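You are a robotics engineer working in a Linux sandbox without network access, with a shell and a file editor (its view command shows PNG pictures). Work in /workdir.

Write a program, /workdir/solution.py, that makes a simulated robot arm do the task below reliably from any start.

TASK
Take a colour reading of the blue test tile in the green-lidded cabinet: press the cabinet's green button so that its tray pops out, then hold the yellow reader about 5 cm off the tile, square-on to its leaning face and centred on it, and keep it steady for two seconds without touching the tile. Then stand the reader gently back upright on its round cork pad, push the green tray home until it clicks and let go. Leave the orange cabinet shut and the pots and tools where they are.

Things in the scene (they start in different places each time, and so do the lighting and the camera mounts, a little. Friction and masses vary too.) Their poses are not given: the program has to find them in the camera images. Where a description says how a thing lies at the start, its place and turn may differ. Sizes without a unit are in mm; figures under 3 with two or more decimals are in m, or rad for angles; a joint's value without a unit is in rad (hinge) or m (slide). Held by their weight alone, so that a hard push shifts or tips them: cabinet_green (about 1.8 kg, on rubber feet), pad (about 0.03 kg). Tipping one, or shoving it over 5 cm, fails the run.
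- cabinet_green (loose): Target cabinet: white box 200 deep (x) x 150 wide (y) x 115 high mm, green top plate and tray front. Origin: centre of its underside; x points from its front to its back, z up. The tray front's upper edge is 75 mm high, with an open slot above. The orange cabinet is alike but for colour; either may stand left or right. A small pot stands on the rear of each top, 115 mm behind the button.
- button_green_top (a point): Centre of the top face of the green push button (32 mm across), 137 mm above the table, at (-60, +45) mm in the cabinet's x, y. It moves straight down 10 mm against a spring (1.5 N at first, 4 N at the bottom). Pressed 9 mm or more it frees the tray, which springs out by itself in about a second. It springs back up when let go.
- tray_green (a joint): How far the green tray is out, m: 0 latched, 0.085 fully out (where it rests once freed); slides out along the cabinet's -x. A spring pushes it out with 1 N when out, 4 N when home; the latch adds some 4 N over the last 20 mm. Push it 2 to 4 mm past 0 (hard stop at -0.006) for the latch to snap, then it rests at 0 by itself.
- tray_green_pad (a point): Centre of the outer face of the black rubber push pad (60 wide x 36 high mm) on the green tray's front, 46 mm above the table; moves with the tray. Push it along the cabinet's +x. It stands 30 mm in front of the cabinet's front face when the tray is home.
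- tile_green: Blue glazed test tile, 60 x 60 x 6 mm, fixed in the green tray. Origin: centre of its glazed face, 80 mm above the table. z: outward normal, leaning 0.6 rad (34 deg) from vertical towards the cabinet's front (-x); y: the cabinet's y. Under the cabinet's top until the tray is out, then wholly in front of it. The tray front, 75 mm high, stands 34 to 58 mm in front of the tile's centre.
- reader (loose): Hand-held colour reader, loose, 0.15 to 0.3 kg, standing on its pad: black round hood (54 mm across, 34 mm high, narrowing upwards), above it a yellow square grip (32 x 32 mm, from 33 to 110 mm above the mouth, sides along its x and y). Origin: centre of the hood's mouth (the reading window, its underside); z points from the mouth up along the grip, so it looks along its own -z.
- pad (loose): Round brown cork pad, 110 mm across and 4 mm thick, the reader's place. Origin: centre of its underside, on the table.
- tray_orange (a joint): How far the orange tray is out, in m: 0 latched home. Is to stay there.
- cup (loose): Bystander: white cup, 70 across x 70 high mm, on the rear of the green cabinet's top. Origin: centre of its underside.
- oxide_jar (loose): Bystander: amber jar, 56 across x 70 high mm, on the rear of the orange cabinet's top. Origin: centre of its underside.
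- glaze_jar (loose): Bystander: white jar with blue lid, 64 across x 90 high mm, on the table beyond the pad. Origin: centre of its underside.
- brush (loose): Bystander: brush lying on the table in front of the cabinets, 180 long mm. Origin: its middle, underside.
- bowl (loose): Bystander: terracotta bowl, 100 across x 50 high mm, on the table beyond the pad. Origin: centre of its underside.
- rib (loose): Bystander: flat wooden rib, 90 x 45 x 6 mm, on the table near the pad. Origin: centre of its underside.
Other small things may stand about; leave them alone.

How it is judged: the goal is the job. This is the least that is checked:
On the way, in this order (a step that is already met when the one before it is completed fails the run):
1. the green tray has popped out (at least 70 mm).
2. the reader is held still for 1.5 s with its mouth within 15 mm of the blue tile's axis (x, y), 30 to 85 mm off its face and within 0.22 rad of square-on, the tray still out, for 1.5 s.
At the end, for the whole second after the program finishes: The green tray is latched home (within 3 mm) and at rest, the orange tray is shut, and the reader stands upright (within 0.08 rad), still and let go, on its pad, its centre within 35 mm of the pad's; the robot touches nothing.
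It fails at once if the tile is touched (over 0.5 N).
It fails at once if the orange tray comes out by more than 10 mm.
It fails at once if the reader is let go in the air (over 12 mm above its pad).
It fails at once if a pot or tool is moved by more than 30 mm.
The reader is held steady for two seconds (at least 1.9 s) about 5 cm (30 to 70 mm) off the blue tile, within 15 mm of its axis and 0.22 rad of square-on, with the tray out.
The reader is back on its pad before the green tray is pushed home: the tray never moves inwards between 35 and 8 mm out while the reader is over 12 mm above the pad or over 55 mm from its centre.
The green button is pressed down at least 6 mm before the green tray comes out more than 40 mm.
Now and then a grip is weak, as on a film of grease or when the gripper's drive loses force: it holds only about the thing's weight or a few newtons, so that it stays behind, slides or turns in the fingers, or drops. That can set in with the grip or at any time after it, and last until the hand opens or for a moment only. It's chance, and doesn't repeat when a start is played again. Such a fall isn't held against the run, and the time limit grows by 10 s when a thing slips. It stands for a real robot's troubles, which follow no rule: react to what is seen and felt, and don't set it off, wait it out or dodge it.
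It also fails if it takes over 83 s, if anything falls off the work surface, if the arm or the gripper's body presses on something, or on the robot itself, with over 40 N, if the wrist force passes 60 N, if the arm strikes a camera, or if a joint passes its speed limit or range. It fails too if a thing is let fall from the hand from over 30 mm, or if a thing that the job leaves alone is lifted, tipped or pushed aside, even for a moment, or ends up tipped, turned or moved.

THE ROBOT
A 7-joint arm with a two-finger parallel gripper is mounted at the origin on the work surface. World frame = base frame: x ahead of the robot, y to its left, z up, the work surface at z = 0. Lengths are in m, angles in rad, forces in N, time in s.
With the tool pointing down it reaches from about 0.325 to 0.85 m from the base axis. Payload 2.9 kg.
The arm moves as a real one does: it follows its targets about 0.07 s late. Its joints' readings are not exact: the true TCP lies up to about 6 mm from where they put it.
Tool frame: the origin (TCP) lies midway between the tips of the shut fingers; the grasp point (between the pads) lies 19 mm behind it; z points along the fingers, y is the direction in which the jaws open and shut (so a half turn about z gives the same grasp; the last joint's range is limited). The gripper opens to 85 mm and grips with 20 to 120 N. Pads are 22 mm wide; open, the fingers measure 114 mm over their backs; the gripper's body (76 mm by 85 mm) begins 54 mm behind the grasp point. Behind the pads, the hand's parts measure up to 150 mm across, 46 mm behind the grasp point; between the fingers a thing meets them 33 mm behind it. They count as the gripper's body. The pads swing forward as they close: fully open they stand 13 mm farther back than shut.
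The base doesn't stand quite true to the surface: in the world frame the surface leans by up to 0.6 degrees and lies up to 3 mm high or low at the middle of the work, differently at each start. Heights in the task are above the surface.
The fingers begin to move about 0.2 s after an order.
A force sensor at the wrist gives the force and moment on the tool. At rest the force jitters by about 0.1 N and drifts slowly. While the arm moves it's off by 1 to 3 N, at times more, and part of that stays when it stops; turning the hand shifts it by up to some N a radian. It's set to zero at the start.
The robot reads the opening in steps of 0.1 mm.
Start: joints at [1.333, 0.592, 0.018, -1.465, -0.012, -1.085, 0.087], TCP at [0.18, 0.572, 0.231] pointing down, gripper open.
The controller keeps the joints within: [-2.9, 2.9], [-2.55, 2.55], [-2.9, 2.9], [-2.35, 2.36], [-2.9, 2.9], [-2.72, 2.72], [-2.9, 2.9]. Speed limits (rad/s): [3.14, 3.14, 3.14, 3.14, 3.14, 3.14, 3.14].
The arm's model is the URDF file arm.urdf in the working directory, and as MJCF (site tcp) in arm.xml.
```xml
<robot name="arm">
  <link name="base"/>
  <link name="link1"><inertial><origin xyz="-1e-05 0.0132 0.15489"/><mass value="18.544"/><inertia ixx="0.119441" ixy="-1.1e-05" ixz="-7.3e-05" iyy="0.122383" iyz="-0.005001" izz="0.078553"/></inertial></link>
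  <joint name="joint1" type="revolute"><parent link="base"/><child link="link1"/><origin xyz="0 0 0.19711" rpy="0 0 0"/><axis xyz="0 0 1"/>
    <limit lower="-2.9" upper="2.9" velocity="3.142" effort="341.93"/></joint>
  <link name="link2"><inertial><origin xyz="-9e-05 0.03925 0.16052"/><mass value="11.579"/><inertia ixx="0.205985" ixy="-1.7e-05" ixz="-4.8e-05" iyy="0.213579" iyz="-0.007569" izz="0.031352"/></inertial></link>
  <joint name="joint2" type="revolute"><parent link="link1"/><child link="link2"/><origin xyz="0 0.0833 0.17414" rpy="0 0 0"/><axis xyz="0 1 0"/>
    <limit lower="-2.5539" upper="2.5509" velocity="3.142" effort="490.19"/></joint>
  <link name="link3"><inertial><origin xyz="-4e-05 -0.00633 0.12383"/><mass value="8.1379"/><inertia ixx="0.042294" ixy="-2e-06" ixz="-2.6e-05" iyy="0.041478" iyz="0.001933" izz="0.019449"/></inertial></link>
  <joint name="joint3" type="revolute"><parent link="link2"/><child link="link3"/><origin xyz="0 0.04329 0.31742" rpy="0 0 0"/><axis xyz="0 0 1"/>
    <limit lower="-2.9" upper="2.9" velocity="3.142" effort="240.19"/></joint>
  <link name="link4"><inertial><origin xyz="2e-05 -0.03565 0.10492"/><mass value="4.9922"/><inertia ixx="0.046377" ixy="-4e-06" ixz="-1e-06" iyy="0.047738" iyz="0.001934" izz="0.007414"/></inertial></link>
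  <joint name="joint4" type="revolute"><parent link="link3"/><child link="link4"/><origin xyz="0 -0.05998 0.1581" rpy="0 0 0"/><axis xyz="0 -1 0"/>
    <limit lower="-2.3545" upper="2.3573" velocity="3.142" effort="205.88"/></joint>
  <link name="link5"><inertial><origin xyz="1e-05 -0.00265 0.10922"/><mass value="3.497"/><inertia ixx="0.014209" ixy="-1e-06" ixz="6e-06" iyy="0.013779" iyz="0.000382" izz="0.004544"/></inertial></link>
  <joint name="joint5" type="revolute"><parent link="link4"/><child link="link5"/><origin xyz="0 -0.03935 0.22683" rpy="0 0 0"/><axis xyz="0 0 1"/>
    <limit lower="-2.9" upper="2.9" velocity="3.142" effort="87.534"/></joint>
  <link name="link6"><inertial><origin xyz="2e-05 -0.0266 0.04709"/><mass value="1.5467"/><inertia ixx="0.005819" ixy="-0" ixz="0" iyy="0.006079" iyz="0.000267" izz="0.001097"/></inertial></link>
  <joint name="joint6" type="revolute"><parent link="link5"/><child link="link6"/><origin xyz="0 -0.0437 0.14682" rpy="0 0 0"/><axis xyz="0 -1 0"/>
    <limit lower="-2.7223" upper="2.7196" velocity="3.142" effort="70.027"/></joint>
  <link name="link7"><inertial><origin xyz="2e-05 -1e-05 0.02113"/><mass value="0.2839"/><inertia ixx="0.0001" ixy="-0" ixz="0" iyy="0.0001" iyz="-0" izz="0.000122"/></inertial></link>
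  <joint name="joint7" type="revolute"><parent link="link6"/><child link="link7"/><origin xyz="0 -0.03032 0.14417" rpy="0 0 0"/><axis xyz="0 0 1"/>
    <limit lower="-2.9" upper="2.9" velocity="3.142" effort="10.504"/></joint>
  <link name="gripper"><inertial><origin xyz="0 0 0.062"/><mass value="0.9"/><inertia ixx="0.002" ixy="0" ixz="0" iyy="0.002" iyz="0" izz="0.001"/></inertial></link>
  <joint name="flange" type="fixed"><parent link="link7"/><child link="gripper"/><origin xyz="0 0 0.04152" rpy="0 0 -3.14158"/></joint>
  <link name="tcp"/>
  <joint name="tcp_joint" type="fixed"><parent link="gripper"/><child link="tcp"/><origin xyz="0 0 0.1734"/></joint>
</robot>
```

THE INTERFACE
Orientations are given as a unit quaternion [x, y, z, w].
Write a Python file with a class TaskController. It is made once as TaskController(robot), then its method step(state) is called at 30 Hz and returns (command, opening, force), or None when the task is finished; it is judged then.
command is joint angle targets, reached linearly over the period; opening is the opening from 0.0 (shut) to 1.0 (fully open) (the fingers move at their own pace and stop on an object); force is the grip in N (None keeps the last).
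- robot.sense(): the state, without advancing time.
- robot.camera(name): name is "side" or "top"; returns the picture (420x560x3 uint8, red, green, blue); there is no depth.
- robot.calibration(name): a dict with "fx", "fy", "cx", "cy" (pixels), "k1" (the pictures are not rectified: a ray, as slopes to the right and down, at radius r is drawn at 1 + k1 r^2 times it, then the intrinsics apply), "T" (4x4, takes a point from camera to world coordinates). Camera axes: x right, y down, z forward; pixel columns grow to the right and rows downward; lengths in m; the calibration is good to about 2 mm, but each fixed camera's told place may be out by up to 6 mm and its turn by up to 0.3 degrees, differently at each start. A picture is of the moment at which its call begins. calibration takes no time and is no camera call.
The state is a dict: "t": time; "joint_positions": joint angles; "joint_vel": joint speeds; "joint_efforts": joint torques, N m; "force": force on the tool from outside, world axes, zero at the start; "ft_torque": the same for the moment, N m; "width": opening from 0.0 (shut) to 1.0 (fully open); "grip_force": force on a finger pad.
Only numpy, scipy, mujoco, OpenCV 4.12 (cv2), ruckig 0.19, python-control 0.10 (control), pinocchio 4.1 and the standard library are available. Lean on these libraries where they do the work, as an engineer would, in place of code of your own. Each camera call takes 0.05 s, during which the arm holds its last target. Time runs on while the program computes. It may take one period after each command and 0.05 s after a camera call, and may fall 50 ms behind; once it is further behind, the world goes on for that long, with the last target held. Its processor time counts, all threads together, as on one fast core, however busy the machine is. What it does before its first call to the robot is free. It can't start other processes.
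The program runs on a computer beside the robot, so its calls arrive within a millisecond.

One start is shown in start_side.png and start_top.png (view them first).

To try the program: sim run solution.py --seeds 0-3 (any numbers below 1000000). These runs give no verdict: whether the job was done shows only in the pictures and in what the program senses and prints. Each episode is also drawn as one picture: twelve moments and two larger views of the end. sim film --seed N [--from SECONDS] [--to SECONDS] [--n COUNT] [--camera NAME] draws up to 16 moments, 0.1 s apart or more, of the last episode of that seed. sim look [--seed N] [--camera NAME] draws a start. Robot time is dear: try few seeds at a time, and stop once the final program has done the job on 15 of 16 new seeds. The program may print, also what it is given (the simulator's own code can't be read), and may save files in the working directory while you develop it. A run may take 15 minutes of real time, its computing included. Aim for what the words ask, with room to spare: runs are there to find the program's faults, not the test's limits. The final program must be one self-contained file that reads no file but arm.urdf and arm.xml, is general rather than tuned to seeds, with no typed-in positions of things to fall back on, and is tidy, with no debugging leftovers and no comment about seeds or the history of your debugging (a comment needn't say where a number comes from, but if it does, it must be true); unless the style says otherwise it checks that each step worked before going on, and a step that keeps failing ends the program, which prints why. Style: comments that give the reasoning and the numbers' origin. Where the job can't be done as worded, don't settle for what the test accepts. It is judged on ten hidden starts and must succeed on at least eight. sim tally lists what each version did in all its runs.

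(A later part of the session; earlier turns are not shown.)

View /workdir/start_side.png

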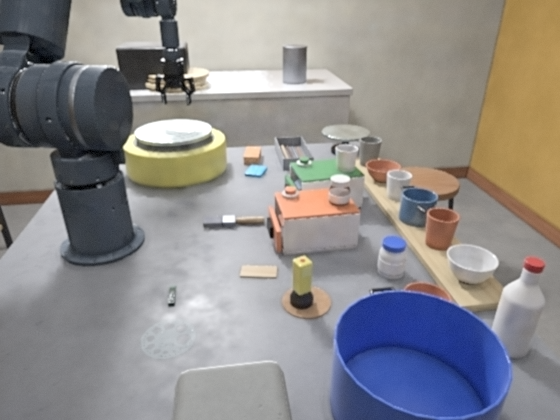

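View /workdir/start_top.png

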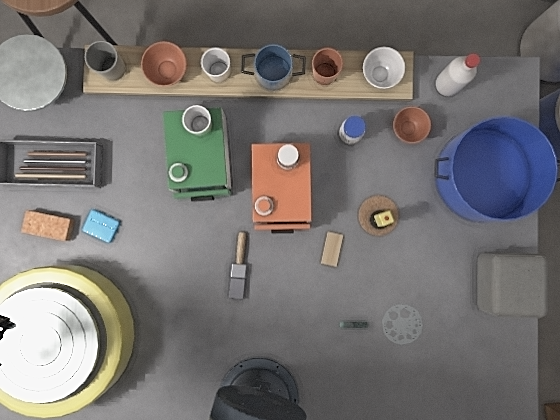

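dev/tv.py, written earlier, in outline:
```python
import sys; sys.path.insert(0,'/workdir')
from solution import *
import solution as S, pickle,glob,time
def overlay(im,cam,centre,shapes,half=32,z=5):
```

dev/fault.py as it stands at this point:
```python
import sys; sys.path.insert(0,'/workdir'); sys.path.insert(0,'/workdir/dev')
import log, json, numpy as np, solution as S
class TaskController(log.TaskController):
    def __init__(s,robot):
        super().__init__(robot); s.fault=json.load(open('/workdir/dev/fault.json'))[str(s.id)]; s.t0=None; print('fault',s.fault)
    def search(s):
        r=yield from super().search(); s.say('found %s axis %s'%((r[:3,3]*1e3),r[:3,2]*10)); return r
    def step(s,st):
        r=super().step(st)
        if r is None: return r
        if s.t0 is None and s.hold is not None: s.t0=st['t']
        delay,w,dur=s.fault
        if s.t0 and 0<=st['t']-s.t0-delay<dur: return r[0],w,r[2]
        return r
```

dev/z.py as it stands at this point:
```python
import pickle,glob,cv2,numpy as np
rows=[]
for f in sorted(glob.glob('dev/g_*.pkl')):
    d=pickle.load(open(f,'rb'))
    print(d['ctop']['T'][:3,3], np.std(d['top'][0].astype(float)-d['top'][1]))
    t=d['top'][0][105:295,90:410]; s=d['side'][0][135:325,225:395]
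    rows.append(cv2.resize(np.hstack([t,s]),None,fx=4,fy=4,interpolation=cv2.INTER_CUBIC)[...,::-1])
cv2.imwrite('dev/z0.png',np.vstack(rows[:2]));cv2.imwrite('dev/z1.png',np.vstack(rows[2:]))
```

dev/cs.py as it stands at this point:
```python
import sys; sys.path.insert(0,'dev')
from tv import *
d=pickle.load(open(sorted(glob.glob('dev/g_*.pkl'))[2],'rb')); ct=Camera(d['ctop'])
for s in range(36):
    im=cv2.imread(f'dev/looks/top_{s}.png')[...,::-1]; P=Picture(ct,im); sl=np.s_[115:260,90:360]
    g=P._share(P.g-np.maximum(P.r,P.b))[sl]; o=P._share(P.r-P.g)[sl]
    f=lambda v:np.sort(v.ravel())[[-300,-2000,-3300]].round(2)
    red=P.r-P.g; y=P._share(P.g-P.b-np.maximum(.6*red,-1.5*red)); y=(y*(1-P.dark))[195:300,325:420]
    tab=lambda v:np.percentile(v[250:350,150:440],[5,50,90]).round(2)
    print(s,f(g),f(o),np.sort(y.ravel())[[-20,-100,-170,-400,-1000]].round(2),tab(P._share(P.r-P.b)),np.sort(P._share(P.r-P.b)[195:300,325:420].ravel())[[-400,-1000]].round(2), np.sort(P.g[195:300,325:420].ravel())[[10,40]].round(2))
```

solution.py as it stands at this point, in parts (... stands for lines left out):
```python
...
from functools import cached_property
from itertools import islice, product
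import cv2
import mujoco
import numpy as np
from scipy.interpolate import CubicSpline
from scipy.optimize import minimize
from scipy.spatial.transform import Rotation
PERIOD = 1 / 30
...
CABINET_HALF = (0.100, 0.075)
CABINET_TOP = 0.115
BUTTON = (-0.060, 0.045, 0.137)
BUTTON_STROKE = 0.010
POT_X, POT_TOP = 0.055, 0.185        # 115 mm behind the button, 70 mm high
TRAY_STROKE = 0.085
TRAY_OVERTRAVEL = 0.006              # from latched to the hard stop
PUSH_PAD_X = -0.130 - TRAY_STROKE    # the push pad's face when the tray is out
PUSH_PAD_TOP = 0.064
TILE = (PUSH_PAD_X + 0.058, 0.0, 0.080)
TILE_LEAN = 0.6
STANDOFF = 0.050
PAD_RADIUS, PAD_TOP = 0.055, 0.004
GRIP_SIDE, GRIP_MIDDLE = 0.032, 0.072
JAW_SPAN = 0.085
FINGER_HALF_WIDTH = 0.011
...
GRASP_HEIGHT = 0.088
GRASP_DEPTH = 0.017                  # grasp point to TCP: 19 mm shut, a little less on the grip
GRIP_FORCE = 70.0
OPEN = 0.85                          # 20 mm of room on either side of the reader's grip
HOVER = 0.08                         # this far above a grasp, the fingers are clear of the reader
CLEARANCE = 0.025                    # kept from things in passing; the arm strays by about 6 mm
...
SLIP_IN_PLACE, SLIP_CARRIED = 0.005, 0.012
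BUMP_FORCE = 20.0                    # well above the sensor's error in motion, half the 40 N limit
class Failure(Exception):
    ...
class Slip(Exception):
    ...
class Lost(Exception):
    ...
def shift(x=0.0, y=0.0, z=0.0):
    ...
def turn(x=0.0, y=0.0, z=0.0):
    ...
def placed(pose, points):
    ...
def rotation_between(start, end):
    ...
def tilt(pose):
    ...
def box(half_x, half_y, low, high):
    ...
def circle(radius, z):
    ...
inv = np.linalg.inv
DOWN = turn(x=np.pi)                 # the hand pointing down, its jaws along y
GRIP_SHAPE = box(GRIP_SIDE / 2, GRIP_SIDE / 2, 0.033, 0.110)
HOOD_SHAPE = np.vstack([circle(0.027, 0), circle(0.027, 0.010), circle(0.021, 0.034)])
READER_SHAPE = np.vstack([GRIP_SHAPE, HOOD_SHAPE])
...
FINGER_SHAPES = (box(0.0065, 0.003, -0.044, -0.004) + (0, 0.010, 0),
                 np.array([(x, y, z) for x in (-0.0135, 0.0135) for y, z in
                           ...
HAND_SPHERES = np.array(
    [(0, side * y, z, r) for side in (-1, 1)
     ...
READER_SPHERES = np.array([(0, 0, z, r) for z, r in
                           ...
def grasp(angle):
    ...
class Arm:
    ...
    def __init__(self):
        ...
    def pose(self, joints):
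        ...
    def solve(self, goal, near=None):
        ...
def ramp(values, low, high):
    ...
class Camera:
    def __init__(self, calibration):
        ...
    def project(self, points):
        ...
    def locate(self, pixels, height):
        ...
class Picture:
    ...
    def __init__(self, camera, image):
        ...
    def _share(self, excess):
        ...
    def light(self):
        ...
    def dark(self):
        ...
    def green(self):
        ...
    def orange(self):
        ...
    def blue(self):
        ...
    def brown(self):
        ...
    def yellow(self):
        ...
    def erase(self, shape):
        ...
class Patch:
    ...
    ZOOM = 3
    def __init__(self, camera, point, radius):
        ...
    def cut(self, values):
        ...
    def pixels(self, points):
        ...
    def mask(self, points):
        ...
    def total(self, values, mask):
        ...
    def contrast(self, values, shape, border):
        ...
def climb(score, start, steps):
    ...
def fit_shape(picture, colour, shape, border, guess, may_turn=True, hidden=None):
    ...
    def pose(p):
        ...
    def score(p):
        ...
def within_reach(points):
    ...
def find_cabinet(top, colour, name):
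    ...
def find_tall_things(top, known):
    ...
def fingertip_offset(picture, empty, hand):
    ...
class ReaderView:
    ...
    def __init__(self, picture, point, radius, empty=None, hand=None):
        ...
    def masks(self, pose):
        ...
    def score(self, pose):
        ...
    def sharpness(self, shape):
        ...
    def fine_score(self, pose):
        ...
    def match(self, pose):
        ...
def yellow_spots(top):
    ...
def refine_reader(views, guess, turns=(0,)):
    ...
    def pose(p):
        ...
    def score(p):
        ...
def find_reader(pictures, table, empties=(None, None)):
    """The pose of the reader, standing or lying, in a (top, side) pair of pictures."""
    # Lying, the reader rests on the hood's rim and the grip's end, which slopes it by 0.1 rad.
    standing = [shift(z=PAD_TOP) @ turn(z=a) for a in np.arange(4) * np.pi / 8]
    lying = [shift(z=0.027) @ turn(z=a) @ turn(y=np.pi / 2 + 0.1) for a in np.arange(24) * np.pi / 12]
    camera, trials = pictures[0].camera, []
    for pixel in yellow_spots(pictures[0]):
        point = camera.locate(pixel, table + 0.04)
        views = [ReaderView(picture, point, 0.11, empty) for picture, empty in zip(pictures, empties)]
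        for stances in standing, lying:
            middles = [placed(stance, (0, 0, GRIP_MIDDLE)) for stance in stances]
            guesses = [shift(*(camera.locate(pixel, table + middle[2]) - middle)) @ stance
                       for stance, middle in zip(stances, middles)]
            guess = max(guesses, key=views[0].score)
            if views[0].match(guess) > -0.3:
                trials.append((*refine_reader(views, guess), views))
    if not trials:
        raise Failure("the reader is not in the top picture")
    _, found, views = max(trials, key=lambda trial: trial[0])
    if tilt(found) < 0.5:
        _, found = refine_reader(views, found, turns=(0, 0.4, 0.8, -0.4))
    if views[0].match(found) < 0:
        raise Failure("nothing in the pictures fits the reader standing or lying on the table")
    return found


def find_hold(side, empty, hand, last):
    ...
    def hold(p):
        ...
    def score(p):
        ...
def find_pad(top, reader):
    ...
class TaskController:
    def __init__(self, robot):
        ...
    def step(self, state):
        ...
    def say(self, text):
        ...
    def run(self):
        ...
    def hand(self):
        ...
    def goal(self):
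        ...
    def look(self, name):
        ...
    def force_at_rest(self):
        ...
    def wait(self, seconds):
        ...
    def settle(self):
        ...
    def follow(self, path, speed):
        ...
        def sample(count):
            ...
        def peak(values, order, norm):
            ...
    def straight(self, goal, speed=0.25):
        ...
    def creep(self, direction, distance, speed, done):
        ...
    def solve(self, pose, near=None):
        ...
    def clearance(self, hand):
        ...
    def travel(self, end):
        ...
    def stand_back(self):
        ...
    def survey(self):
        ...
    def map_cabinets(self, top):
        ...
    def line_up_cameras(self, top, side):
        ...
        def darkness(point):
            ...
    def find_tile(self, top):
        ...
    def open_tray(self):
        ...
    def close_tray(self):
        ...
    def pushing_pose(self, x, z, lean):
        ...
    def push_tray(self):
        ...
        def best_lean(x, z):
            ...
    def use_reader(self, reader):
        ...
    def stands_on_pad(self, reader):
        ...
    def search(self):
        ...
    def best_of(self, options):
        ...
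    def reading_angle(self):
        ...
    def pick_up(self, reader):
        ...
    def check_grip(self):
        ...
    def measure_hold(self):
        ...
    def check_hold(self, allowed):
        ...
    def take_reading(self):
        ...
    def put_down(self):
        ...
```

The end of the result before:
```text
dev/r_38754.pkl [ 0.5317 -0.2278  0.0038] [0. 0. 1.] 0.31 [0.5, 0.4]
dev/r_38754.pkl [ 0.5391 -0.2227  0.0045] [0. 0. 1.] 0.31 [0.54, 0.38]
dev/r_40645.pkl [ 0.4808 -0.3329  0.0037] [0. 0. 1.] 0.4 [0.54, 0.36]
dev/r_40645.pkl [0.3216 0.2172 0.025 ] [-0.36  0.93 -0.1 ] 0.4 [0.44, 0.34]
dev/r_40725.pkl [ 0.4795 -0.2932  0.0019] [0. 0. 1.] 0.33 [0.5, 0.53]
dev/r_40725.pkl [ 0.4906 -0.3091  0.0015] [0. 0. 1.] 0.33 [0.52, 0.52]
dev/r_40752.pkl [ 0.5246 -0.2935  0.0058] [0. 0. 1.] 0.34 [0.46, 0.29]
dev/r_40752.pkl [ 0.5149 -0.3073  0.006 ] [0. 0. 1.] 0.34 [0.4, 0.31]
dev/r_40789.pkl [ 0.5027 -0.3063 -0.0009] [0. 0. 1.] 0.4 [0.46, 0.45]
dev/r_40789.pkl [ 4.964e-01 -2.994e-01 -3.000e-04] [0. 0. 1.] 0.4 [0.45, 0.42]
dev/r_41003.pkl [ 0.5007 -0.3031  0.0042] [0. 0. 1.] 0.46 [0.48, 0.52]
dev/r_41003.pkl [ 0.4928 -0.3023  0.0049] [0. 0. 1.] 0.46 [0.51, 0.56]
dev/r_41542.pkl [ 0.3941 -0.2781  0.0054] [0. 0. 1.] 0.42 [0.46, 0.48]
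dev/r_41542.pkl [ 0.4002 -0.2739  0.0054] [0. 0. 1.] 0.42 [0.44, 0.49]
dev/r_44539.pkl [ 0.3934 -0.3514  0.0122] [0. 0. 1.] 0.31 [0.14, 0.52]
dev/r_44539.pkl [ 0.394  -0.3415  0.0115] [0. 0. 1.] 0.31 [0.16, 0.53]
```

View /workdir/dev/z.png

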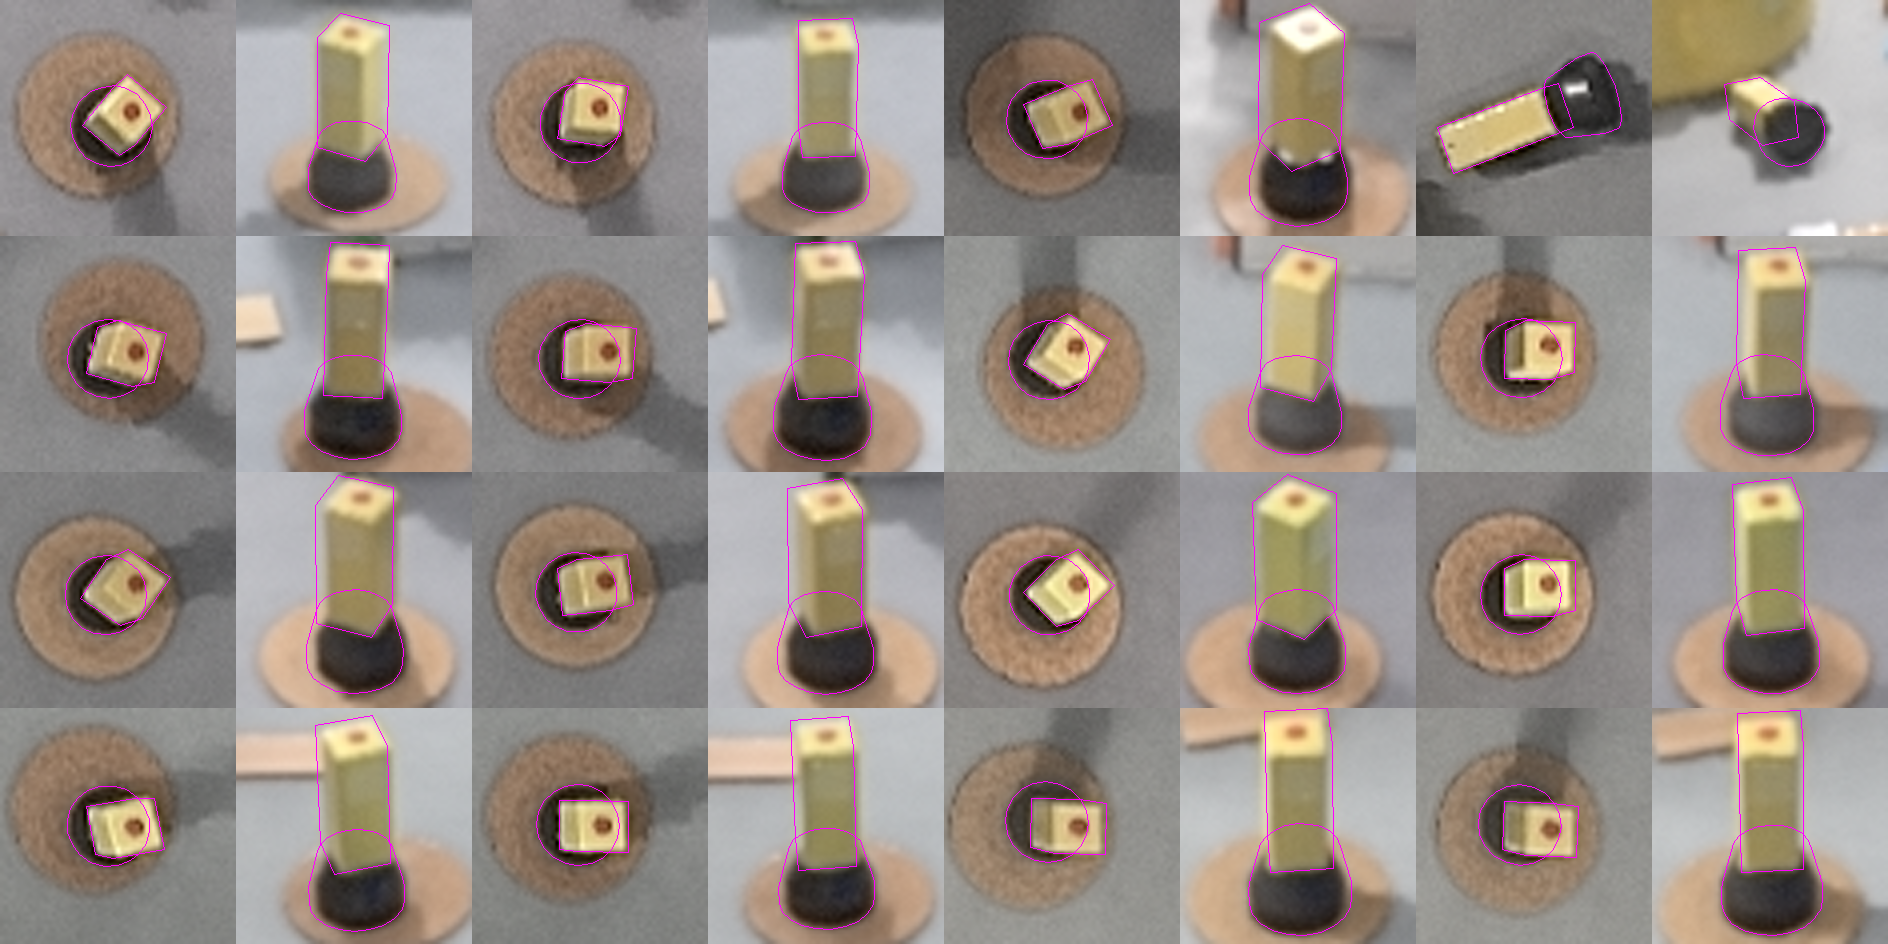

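```bash
cd /workdir; sed -i 's/if views\[0\].match(guess) > -0.3:/if views[0].match(guess) > -0.6:/; s/if views\[0\].match(found) < 0:/if views[0].match(found) < -0.2:/' solution.py; cat > dev/tl.py <<'E'
import sys; sys.path.insert(0,'dev')
from tv import *
d=pickle.load(open(sorted(glob.glob('dev/g_*.pkl'))[2],'rb')); ct,cs=Camera(d['ctop']),Camera(d['cside']); t=[]
for s in range(36):
    im=cv2.imread(f'dev/looks/top_{s}.png')[...,::-1].copy(); P=Picture(ct,im); B=Picture(cs,im*0+120)
    try:
        g=find_cabinet(P,P.green,'g'); o=find_cabinet(P,P.orange,'o'); r=find_reader((P,B),0); p=find_pad(P,r)
    except Failure as e: print(s,e); continue
    print(s,g[:2,3].round(2),r[:3,3].round(3),round(ReaderView(P,r[:3,3],.11).match(r),2),round(np.linalg.norm((p-r)[:2,3]),3))
    t+=[overlay(im,ct,g[:3,3]+[0,0,.1],[placed(g,box(.1,.075,.115,.115)),placed(g@shift(*BUTTON),circle(.016,0))],52,2),overlay(im,ct,placed(r,(0,0,.03)),[placed(r,GRIP_SHAPE),placed(r,HOOD_SHAPE),placed(p,circle(.055,0))],17,6)]
cv2.imwrite('dev/z.png',grid(t,9))
E
python3 dev/tl.py; echo '{"40645":[2.8,0.6,0.4],"40752":[6.5,0.6,0.6],"40789":[10.8,0.7,0.6],"38754":[2.4,0.7,0.6]}' > dev/fault.json; sim run dev/fault.py --seeds 2,4,5,7
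```

View /workdir/dev/z.png

```text
0 [0.6  0.32] [ 0.393 -0.257  0.006] 0.48 0.016
1 [0.67 0.03] [ 0.5   -0.29  -0.004] 0.49 0.009
2 [0.64 0.24] [ 0.474 -0.31  -0.003] 0.56 0.003
3 [ 0.65 -0.06] [ 0.491 -0.304 -0.001] 0.49 0.018
4 [0.68 0.28] [ 0.51  -0.296  0.003] 0.44 0.011
5 [ 0.67 -0.03] [ 0.513 -0.29   0.002] 0.47 0.006
6 [0.6  0.18] [ 0.375 -0.329  0.002] 0.14 0.01
7 [0.68 0.06] [ 0.524 -0.237  0.002] 0.5 0.01
8 [0.68 0.23] [ 0.5   -0.35   0.001] 0.51 0.015
9 [0.61 0.07] [ 0.441 -0.264  0.003] 0.31 0.007
10 [0.73 0.21] [ 0.524 -0.351  0.   ] 0.45 0.009
11 [0.54 0.15] [ 0.392 -0.375  0.005] 0.42 0.013
12 [ 0.68 -0.03] [0.874 0.097 0.022] -0.19 0.038
13 [0.69 0.06] [ 0.485 -0.211  0.002] 0.42 0.01
14 [0.66 0.02] [ 0.481 -0.2    0.002] 0.53 0.009
15 [0.67 0.14] [ 0.431 -0.424  0.002] 0.2 0.01
16 [0.57 0.04] [ 0.362 -0.228  0.006] 0.55 0.013
17 [0.64 0.17] [ 0.422 -0.426  0.001] 0.24 0.01
18 [ 0.66 -0.15] [ 0.454 -0.415  0.001] 0.35 0.009
19 [0.55 0.  ] [ 0.366 -0.287  0.   ] 0.36 0.015
20 [ 0.64 -0.16] [ 0.408 -0.424 -0.001] 0.22 0.001
21 the reader does not stand on a cork pad
22 [0.62 0.04] [ 0.389 -0.309  0.004] 0.44 0.009
23 [0.69 0.15] [ 0.488 -0.387 -0.   ] 0.53 0.012
24 [ 0.68 -0.12] [ 0.801 -0.172  0.031] -0.16 0.059
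25 [0.66 0.17] [ 0.534 -0.386  0.003] 0.25 0.01
26 [0.65 0.28] [ 0.483 -0.262  0.001] 0.31 0.009
27 [ 0.64 -0.11] [ 0.412 -0.364  0.   ] 0.48 0.009
28 [0.62 0.26] [ 0.404 -0.308 -0.005] 0.31 0.011
29 [0.55 0.23] [ 0.394 -0.396  0.002] 0.48 0.011
30 [0.61 0.17] [ 0.465 -0.394  0.004] 0.39 0.008
31 [0.58 0.06] [ 0.374 -0.236  0.003] 0.46 0.01
32 [0.71 0.12] [ 0.487 -0.253  0.001] 0.6 0.01
33 [ 0.66 -0.15] [ 0.402 -0.421  0.003] 0.36 0.012
34 [0.58 0.16] [ 0.358 -0.432  0.002] 0.22 0.013
35 [ 0.57 -0.17] [ 0.426 -0.425  0.002] 0.1 0.011
seed 2: ran (38.35 s, 0.82 s of it while the program computed)
  peaks (forces smoothed over 0.04 s; joint_speed as a share of its limit): {'wrist_N': 16.52, 'joint_speed': 0.56}
  printed:
    id 40645
    fault [2.8, 0.6, 0.4]
    offsets {'top': array([-2.3, -3.7]), 'side': array([ 0.3, -2. ])}
      9.1 s  the tray is out
     13.0 s  hold [57.1  0.  53.7] ang -0.63 moved 7.7 | pad [ 3.6  2.7 -2.7] 0.03 F [ 1.1 -1.1  2.5] g 68
     13.6 s  hold [56.9  0.  53.8] ang -0.63 moved 0.3 | pad [4.6 2.1 9.2] 0.03 F [ 0.1 -0.2 -2.2] g 69
     17.2 s  the reader has fallen
     19.1 s  found [362.1 233.7  25.3] axis [-4.1  9.1 -1. ]
     22.3 s  hold [-86.7  -0.   -1.9] ang 1.40 moved 1.7 | pad [-120.8  566.3   20. ] 1.57 F [-0.   0.9  6.9] g 69
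     22.9 s  hold [-85.5  -0.   -2.3] ang 1.39 moved 1.3 | pad [-121.8  566.7   31.5] 1.56 F [ 0.1  0.7 -2. ] g 69
     27.7 s  hold [-36.4  -0.   60.6] ang 0.59 moved 79.7 | pad [35.7 60.8 77.7] 0.80 F [ 0.3 -0.2 -2.2] g 69
     31.2 s  hold [-74.1  -0.   22.8] ang 1.18 moved 53.3 | pad [-26.9 -44.6   3.4] 0.59 F [ 0.1 -0.2 -2.4] g 69
     34.5 s  hold [-146.1   -0.   117. ] ang 0.82 moved 118.6 | pad [  29.2   53.5 -101.1] 0.36 F [ 0.1 -0.7  0.3] g 69
     36.6 s  hold [-74.7  -0.   16.4] ang 1.22 moved 123.3 | pad [-12.6 -21.8  27.1] 0.40 F [-0.3 -0.2 -2.2] g 69
     37.0 s  giving up: the reader cannot be stood on its pad
seed 4: ran (44.35 s, 0.57 s of it while the program computed)
  peaks (forces smoothed over 0.04 s; joint_speed as a share of its limit): {'wrist_N': 15.77, 'joint_speed': 0.57}
  printed:
    id 40752
    fault [6.5, 0.6, 0.6]
    offsets {'top': array([-1.3,  0.3]), 'side': array([-0.7, -1. ])}
      8.7 s  the tray is out
     12.6 s  hold [51.8 -0.  56.8] ang -0.61 moved 2.4 | pad [ 7.  10.6 -2.2] 0.01 F [2.1 0.5 3.6] g 69
     14.0 s  hold [52.5 -0.  58.3] ang -0.62 moved 1.6 | pad [ 5.7 11.2  7.6] 0.02 F [ 0.6  0.6 -2.2] g 69
     17.4 s  hold [49.4 -0.  56.7] ang -0.59 moved 3.4 | tile [-1.9 -1.  83.3] 0.03 F [ 0.5  0.6 -2.3] g 69
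     18.3 s  hold [48.9 -0.  57.9] ang -0.58 moved 1.4 | tile [-1.5  0.8 49.1] 0.01 F [ 0.5  0.1 -2.9] g 69
     19.4 s  hold [29.9 -0.  99.6] ang -0.35 moved 45.7 | tile [-40.8   0.3  24.9] 0.24 F [0.1 0.2 0.1] g 0
     19.4 s  the reader is not in the fingers
     21.3 s  found [447.  346.1  28.1] axis [-9.9  1.3 -1. ]
     25.9 s  hold [-84.7   0.   -2.6] ang 1.38 moved 4.9 | tile [-97.5  16.3   1.1] 0.95 F [0.3 0.3 4.7] g 70
     26.7 s  hold [-85.2   0.   -5. ] ang 1.41 moved 2.4 | tile [-89.   16.5  13.2] 0.98 F [ 0.6  0.1 -2.3] g 69
     31.9 s  hold [-38.8   0.   50.3] ang 0.60 moved 72.2 | pad [30.9 53.9 77. ] 0.81 F [ 0.   0.  -3.1] g 69
     35.3 s  hold [-79.7   0.   11.8] ang 1.28 moved 56.3 | pad [-28.  -47.6   1.7] 0.68 F [-0.   0.1  1.5] g 70
     38.4 s  hold [-24.    0.   68.9] ang 0.39 moved 79.8 | pad [34.9 61.9 40.2] 0.89 F [ 0.1 -0.7 -0.5] g 69
     42.6 s  hold [-80.8   0.    9.6] ang 1.31 moved 82.1 | pad [-37.5 -65.1  26.1] 0.91 F [ 0.2  0.1 -2.5] g 69
     43.0 s  giving up: the reader cannot be stood on its pad
seed 5: ran (43.65 s, 1.18 s of it while the program computed)
  peaks (forces smoothed over 0.04 s; joint_speed as a share of its limit): {'wrist_N': 31.84, 'joint_speed': 0.51}
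  printed:
    id 40789
    fault [10.8, 0.7, 0.6]
    offsets {'top': array([-1.7, -1. ]), 'side': array([-0.7, -2.7])}
      8.3 s  the tray is out
     12.5 s  hold [52.  -0.  55.8] ang -0.59 moved 2.3 | pad [ 2.3 -6.4 -1.6] 0.01 F [ 1.8 -0.7  4.7] g 69
     13.4 s  hold [51.9 -0.  56.6] ang -0.59 moved 0.8 | pad [ 1.8 -6.   9.1] 0.01 F [ 0.8 -0.4 -2. ] g 69
     16.3 s  hold [53.2 -0.  55.3] ang -0.61 moved 1.9 | tile [ 2.2 -0.6 81. ] 0.02 F [ 0.7 -0.2 -1.9] g 69
     18.0 s  hold [52.8 -0.  55.8] ang -0.59 moved 0.6 | tile [ 0.   0.1 49.5] 0.01 F [ 0.8 -0.  -1.6] g 69
     20.6 s  the reading is taken
     24.2 s  hold [69.  -0.  81.5] ang -0.63 moved 30.3 | pad [-0.5  0.7  9.3] 0.03 F [ 0.4 -0.6  0.3] g 0
     26.6 s  the reader has fallen
     29.9 s  found [ 497.9 -289.8    0.1] axis [ 0.  0. 10.]
     29.9 s  the reader stands on its pad
     41.9 s  the tray is latched
     41.9 s  done
seed 7: ran (64.03 s, 0.88 s of it while the program computed)
  peaks (forces smoothed over 0.04 s; joint_speed as a share of its limit): {'wrist_N': 18.05, 'joint_speed': 0.57}
  printed:
    id 38754
    fault [2.4, 0.7, 0.6]
    offsets {'top': array([-0.3, -0.3]), 'side': array([-1.3, -1.7])}
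      8.6 s  the tray is out
     12.6 s  hold [49. -0. 58.] ang -0.59 moved 2.4 | pad [-8.3 -7.4 -1.6] 0.01 F [ 2.2 -1.4  6.6] g 69
     13.5 s  hold [48.5 -0.  58. ] ang -0.58 moved 0.5 | pad [-9.4 -7.6 10. ] 0.02 F [-0.1 -0.4 -1.6] g 69
     16.5 s  the reader has fallen
     18.6 s  found [523.4 -37.   28.4] axis [ 9.5 -2.9 -1. ]
     22.4 s  hold [-72.5  -0.   33.9] ang 1.00 moved 5.2 | pad [-16.3 182.4  19.3] 1.58 F [-0.  -0.4  3.5] g 72
     23.4 s  hold [-75.3  -0.   30.2] ang 1.06 moved 4.6 | pad [-15.5 182.5  36.2] 1.63 F [-0.1 -0.4 -1.8] g 72
     28.0 s  hold [-69.4  -0.   43.8] ang 0.88 moved 14.9 | pad [ 7.1 13.1 38.5] 0.18 F [-0.  -0.3 -1.4] g 72
     30.8 s  hold [-70.1  -0.   42.9] ang 0.90 moved 1.2 | pad [-3.1  0.1 -0.9] 0.02 F [-0.3 -0.8  2.8] g 72
     36.4 s  hold [50.9 -0.  57. ] ang -0.58 moved 1.9 | pad [-3.1  0.7 -2.2] 0.03 F [1.5 1.  4.8] g 70
     37.4 s  hold [52.5 -0.  55.4] ang -0.62 moved 2.3 | pad [-1.4 -0.6  9.9] 0.02 F [ 0.  -0.1 -1.6] g 72
     40.5 s  hold [53.3 -0.  55.8] ang -0.61 moved 1.0 | tile [ 0.2 -1.  79.4] 0.02 F [ 0.1 -0.2 -1.4] g 72
     41.4 s  hold [53.1 -0.  56.5] ang -0.61 moved 0.7 | tile [-1.3  0.4 49. ] 0.00 F [-0.1 -0.2 -1.2] g 72
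     43.9 s  the reading is taken
     47.5 s  hold [54.4 -0.  54.1] ang -0.65 moved 3.2 | pad [ 2.5 -0.6 41.5] 0.04 F [ 0.2 -0.5 -1.5] g 72
     50.0 s  hold [55.2 -0.  54.9] ang -0.66 moved 1.2 | pad [ 0.3 -0.4 -2.5] 0.01 F [ 0.4 -0.3  3.3] g 72
     51.3 s  the reader stands on its pad
     62.2 s  the tray is latched
     62.2 s  done
seed 2 drawn, picture: /workdir/pics/film_24_2.png
seed 4 drawn, picture: /workdir/pics/film_24_4.png
seed 5 drawn, picture: /workdir/pics/film_24_5.png
seed 7 drawn, picture: /workdir/pics/film_24_7.png
4 run
```

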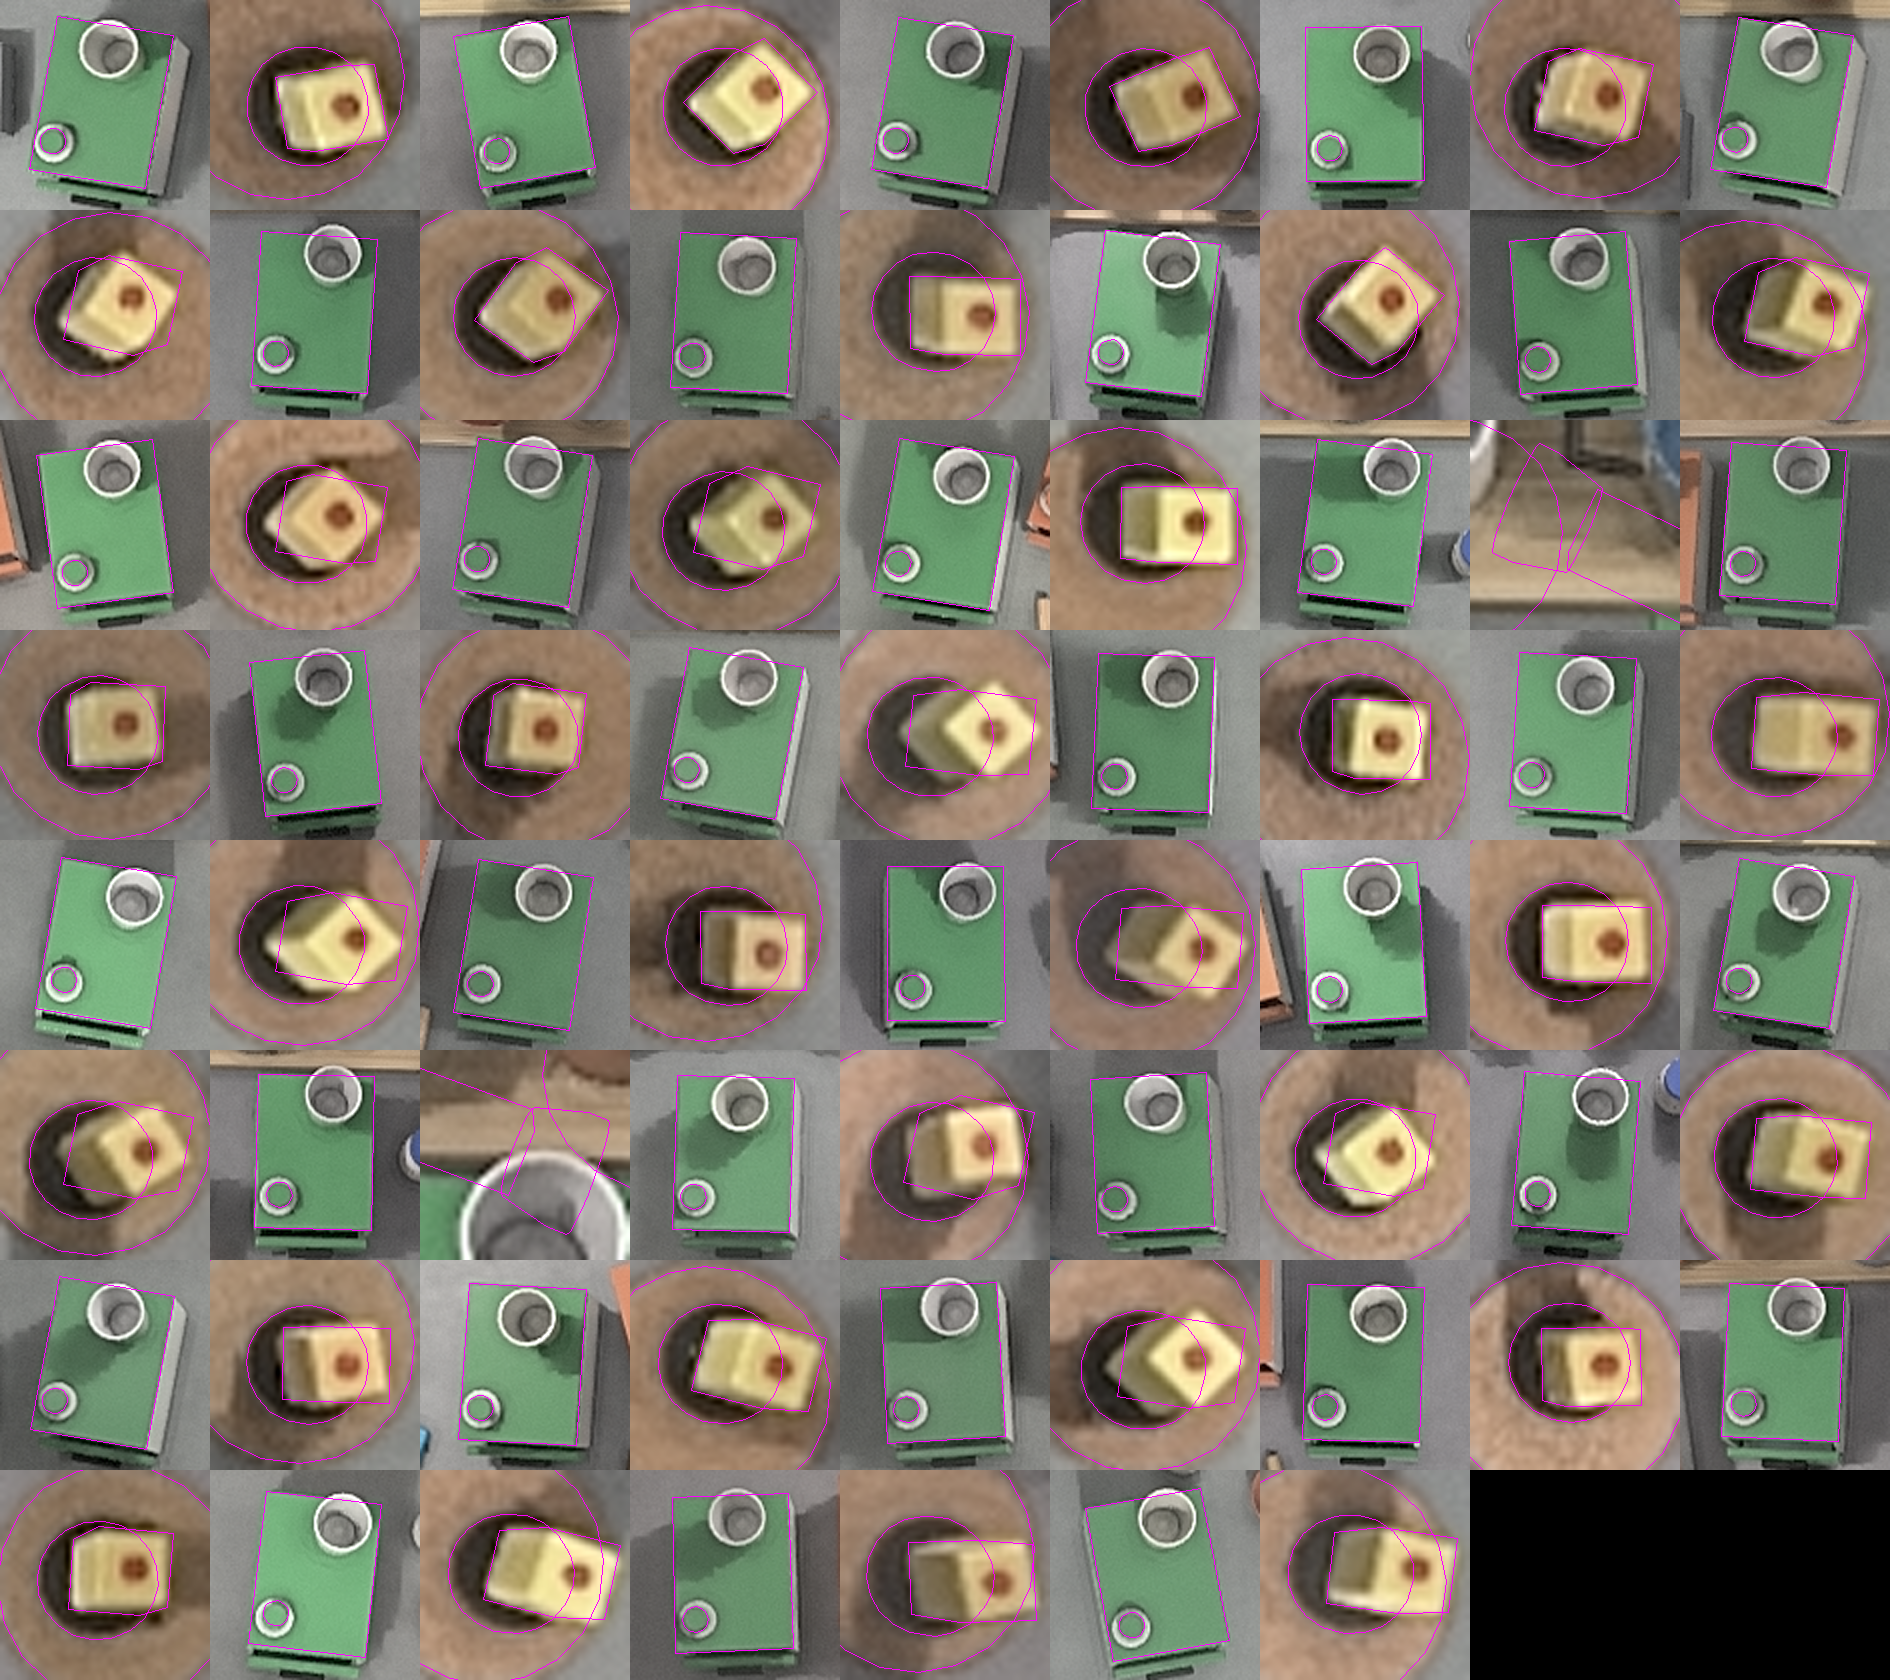

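```bash
cd /workdir; python3 - <<'E'
import sys; sys.path.insert(0,'dev')
from tv import *
t=[]
for i,ts in((40645,(22.3,27.7,31.2)),(40752,(25.9,31.9,35.3)),(38754,(22.4,28,30.8))):
    D=pickle.load(open(f'dev/r_{i}.pkl','rb')); H=[s for s in D['shots'] if 'after' in s]
    for tt in ts:
        sh=min(H,key=lambda s:abs(s['t']-tt)); r=sh['hand']@sh['hold']
        t.append(overlay(sh['im'],sh['cam'],placed(r,(0,0,.08)),[placed(r,GRIP_SHAPE),placed(r,HOOD_SHAPE)],99,2)); print(sh['hand'][:3,2].round(2),sh['state']['joint_positions'].round(2))
cv2.imwrite('dev/z.png',grid(t,3))
E
sim film --seed 4 --from 18.9 --to 20.2 --n 12
```

View /workdir/dev/z.png

View /workdir/pics/film_24_4.png

```text
[ 0.07 -0.15 -0.99] [ 0.97  0.78 -0.   -2.05 -0.36 -0.42 -0.68]
[ 0.49  0.85 -0.18] [-1.09  1.32  0.   -0.97  1.04 -1.85 -2.42]
[ 0.28  0.48 -0.83] [-0.87  0.95 -0.   -1.36  0.61 -1.14 -2.27]
[ 0.17 -0.02 -0.99] [ 0.94  0.78 -0.   -2.12 -0.74 -0.22 -1.35]
[ 0.49  0.85 -0.16] [-1.03  1.32 -0.   -0.99  1.1  -1.82 -2.42]
[ 0.28  0.49 -0.82] [-0.8   0.96 -0.   -1.35  0.65 -1.11 -2.23]
[-0.52  0.16 -0.84] [-0.09  1.32  0.   -0.71  0.11 -1.67  0.19]
[ 0.44  0.76 -0.49] [-0.87  1.03 -0.   -1.36  0.98 -1.42 -2.44]
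[ 0.38  0.67 -0.63] [-0.81  1.   -0.   -1.42  0.9  -1.24 -2.4 ]
picture: /workdir/pics/part_1_4.png
```

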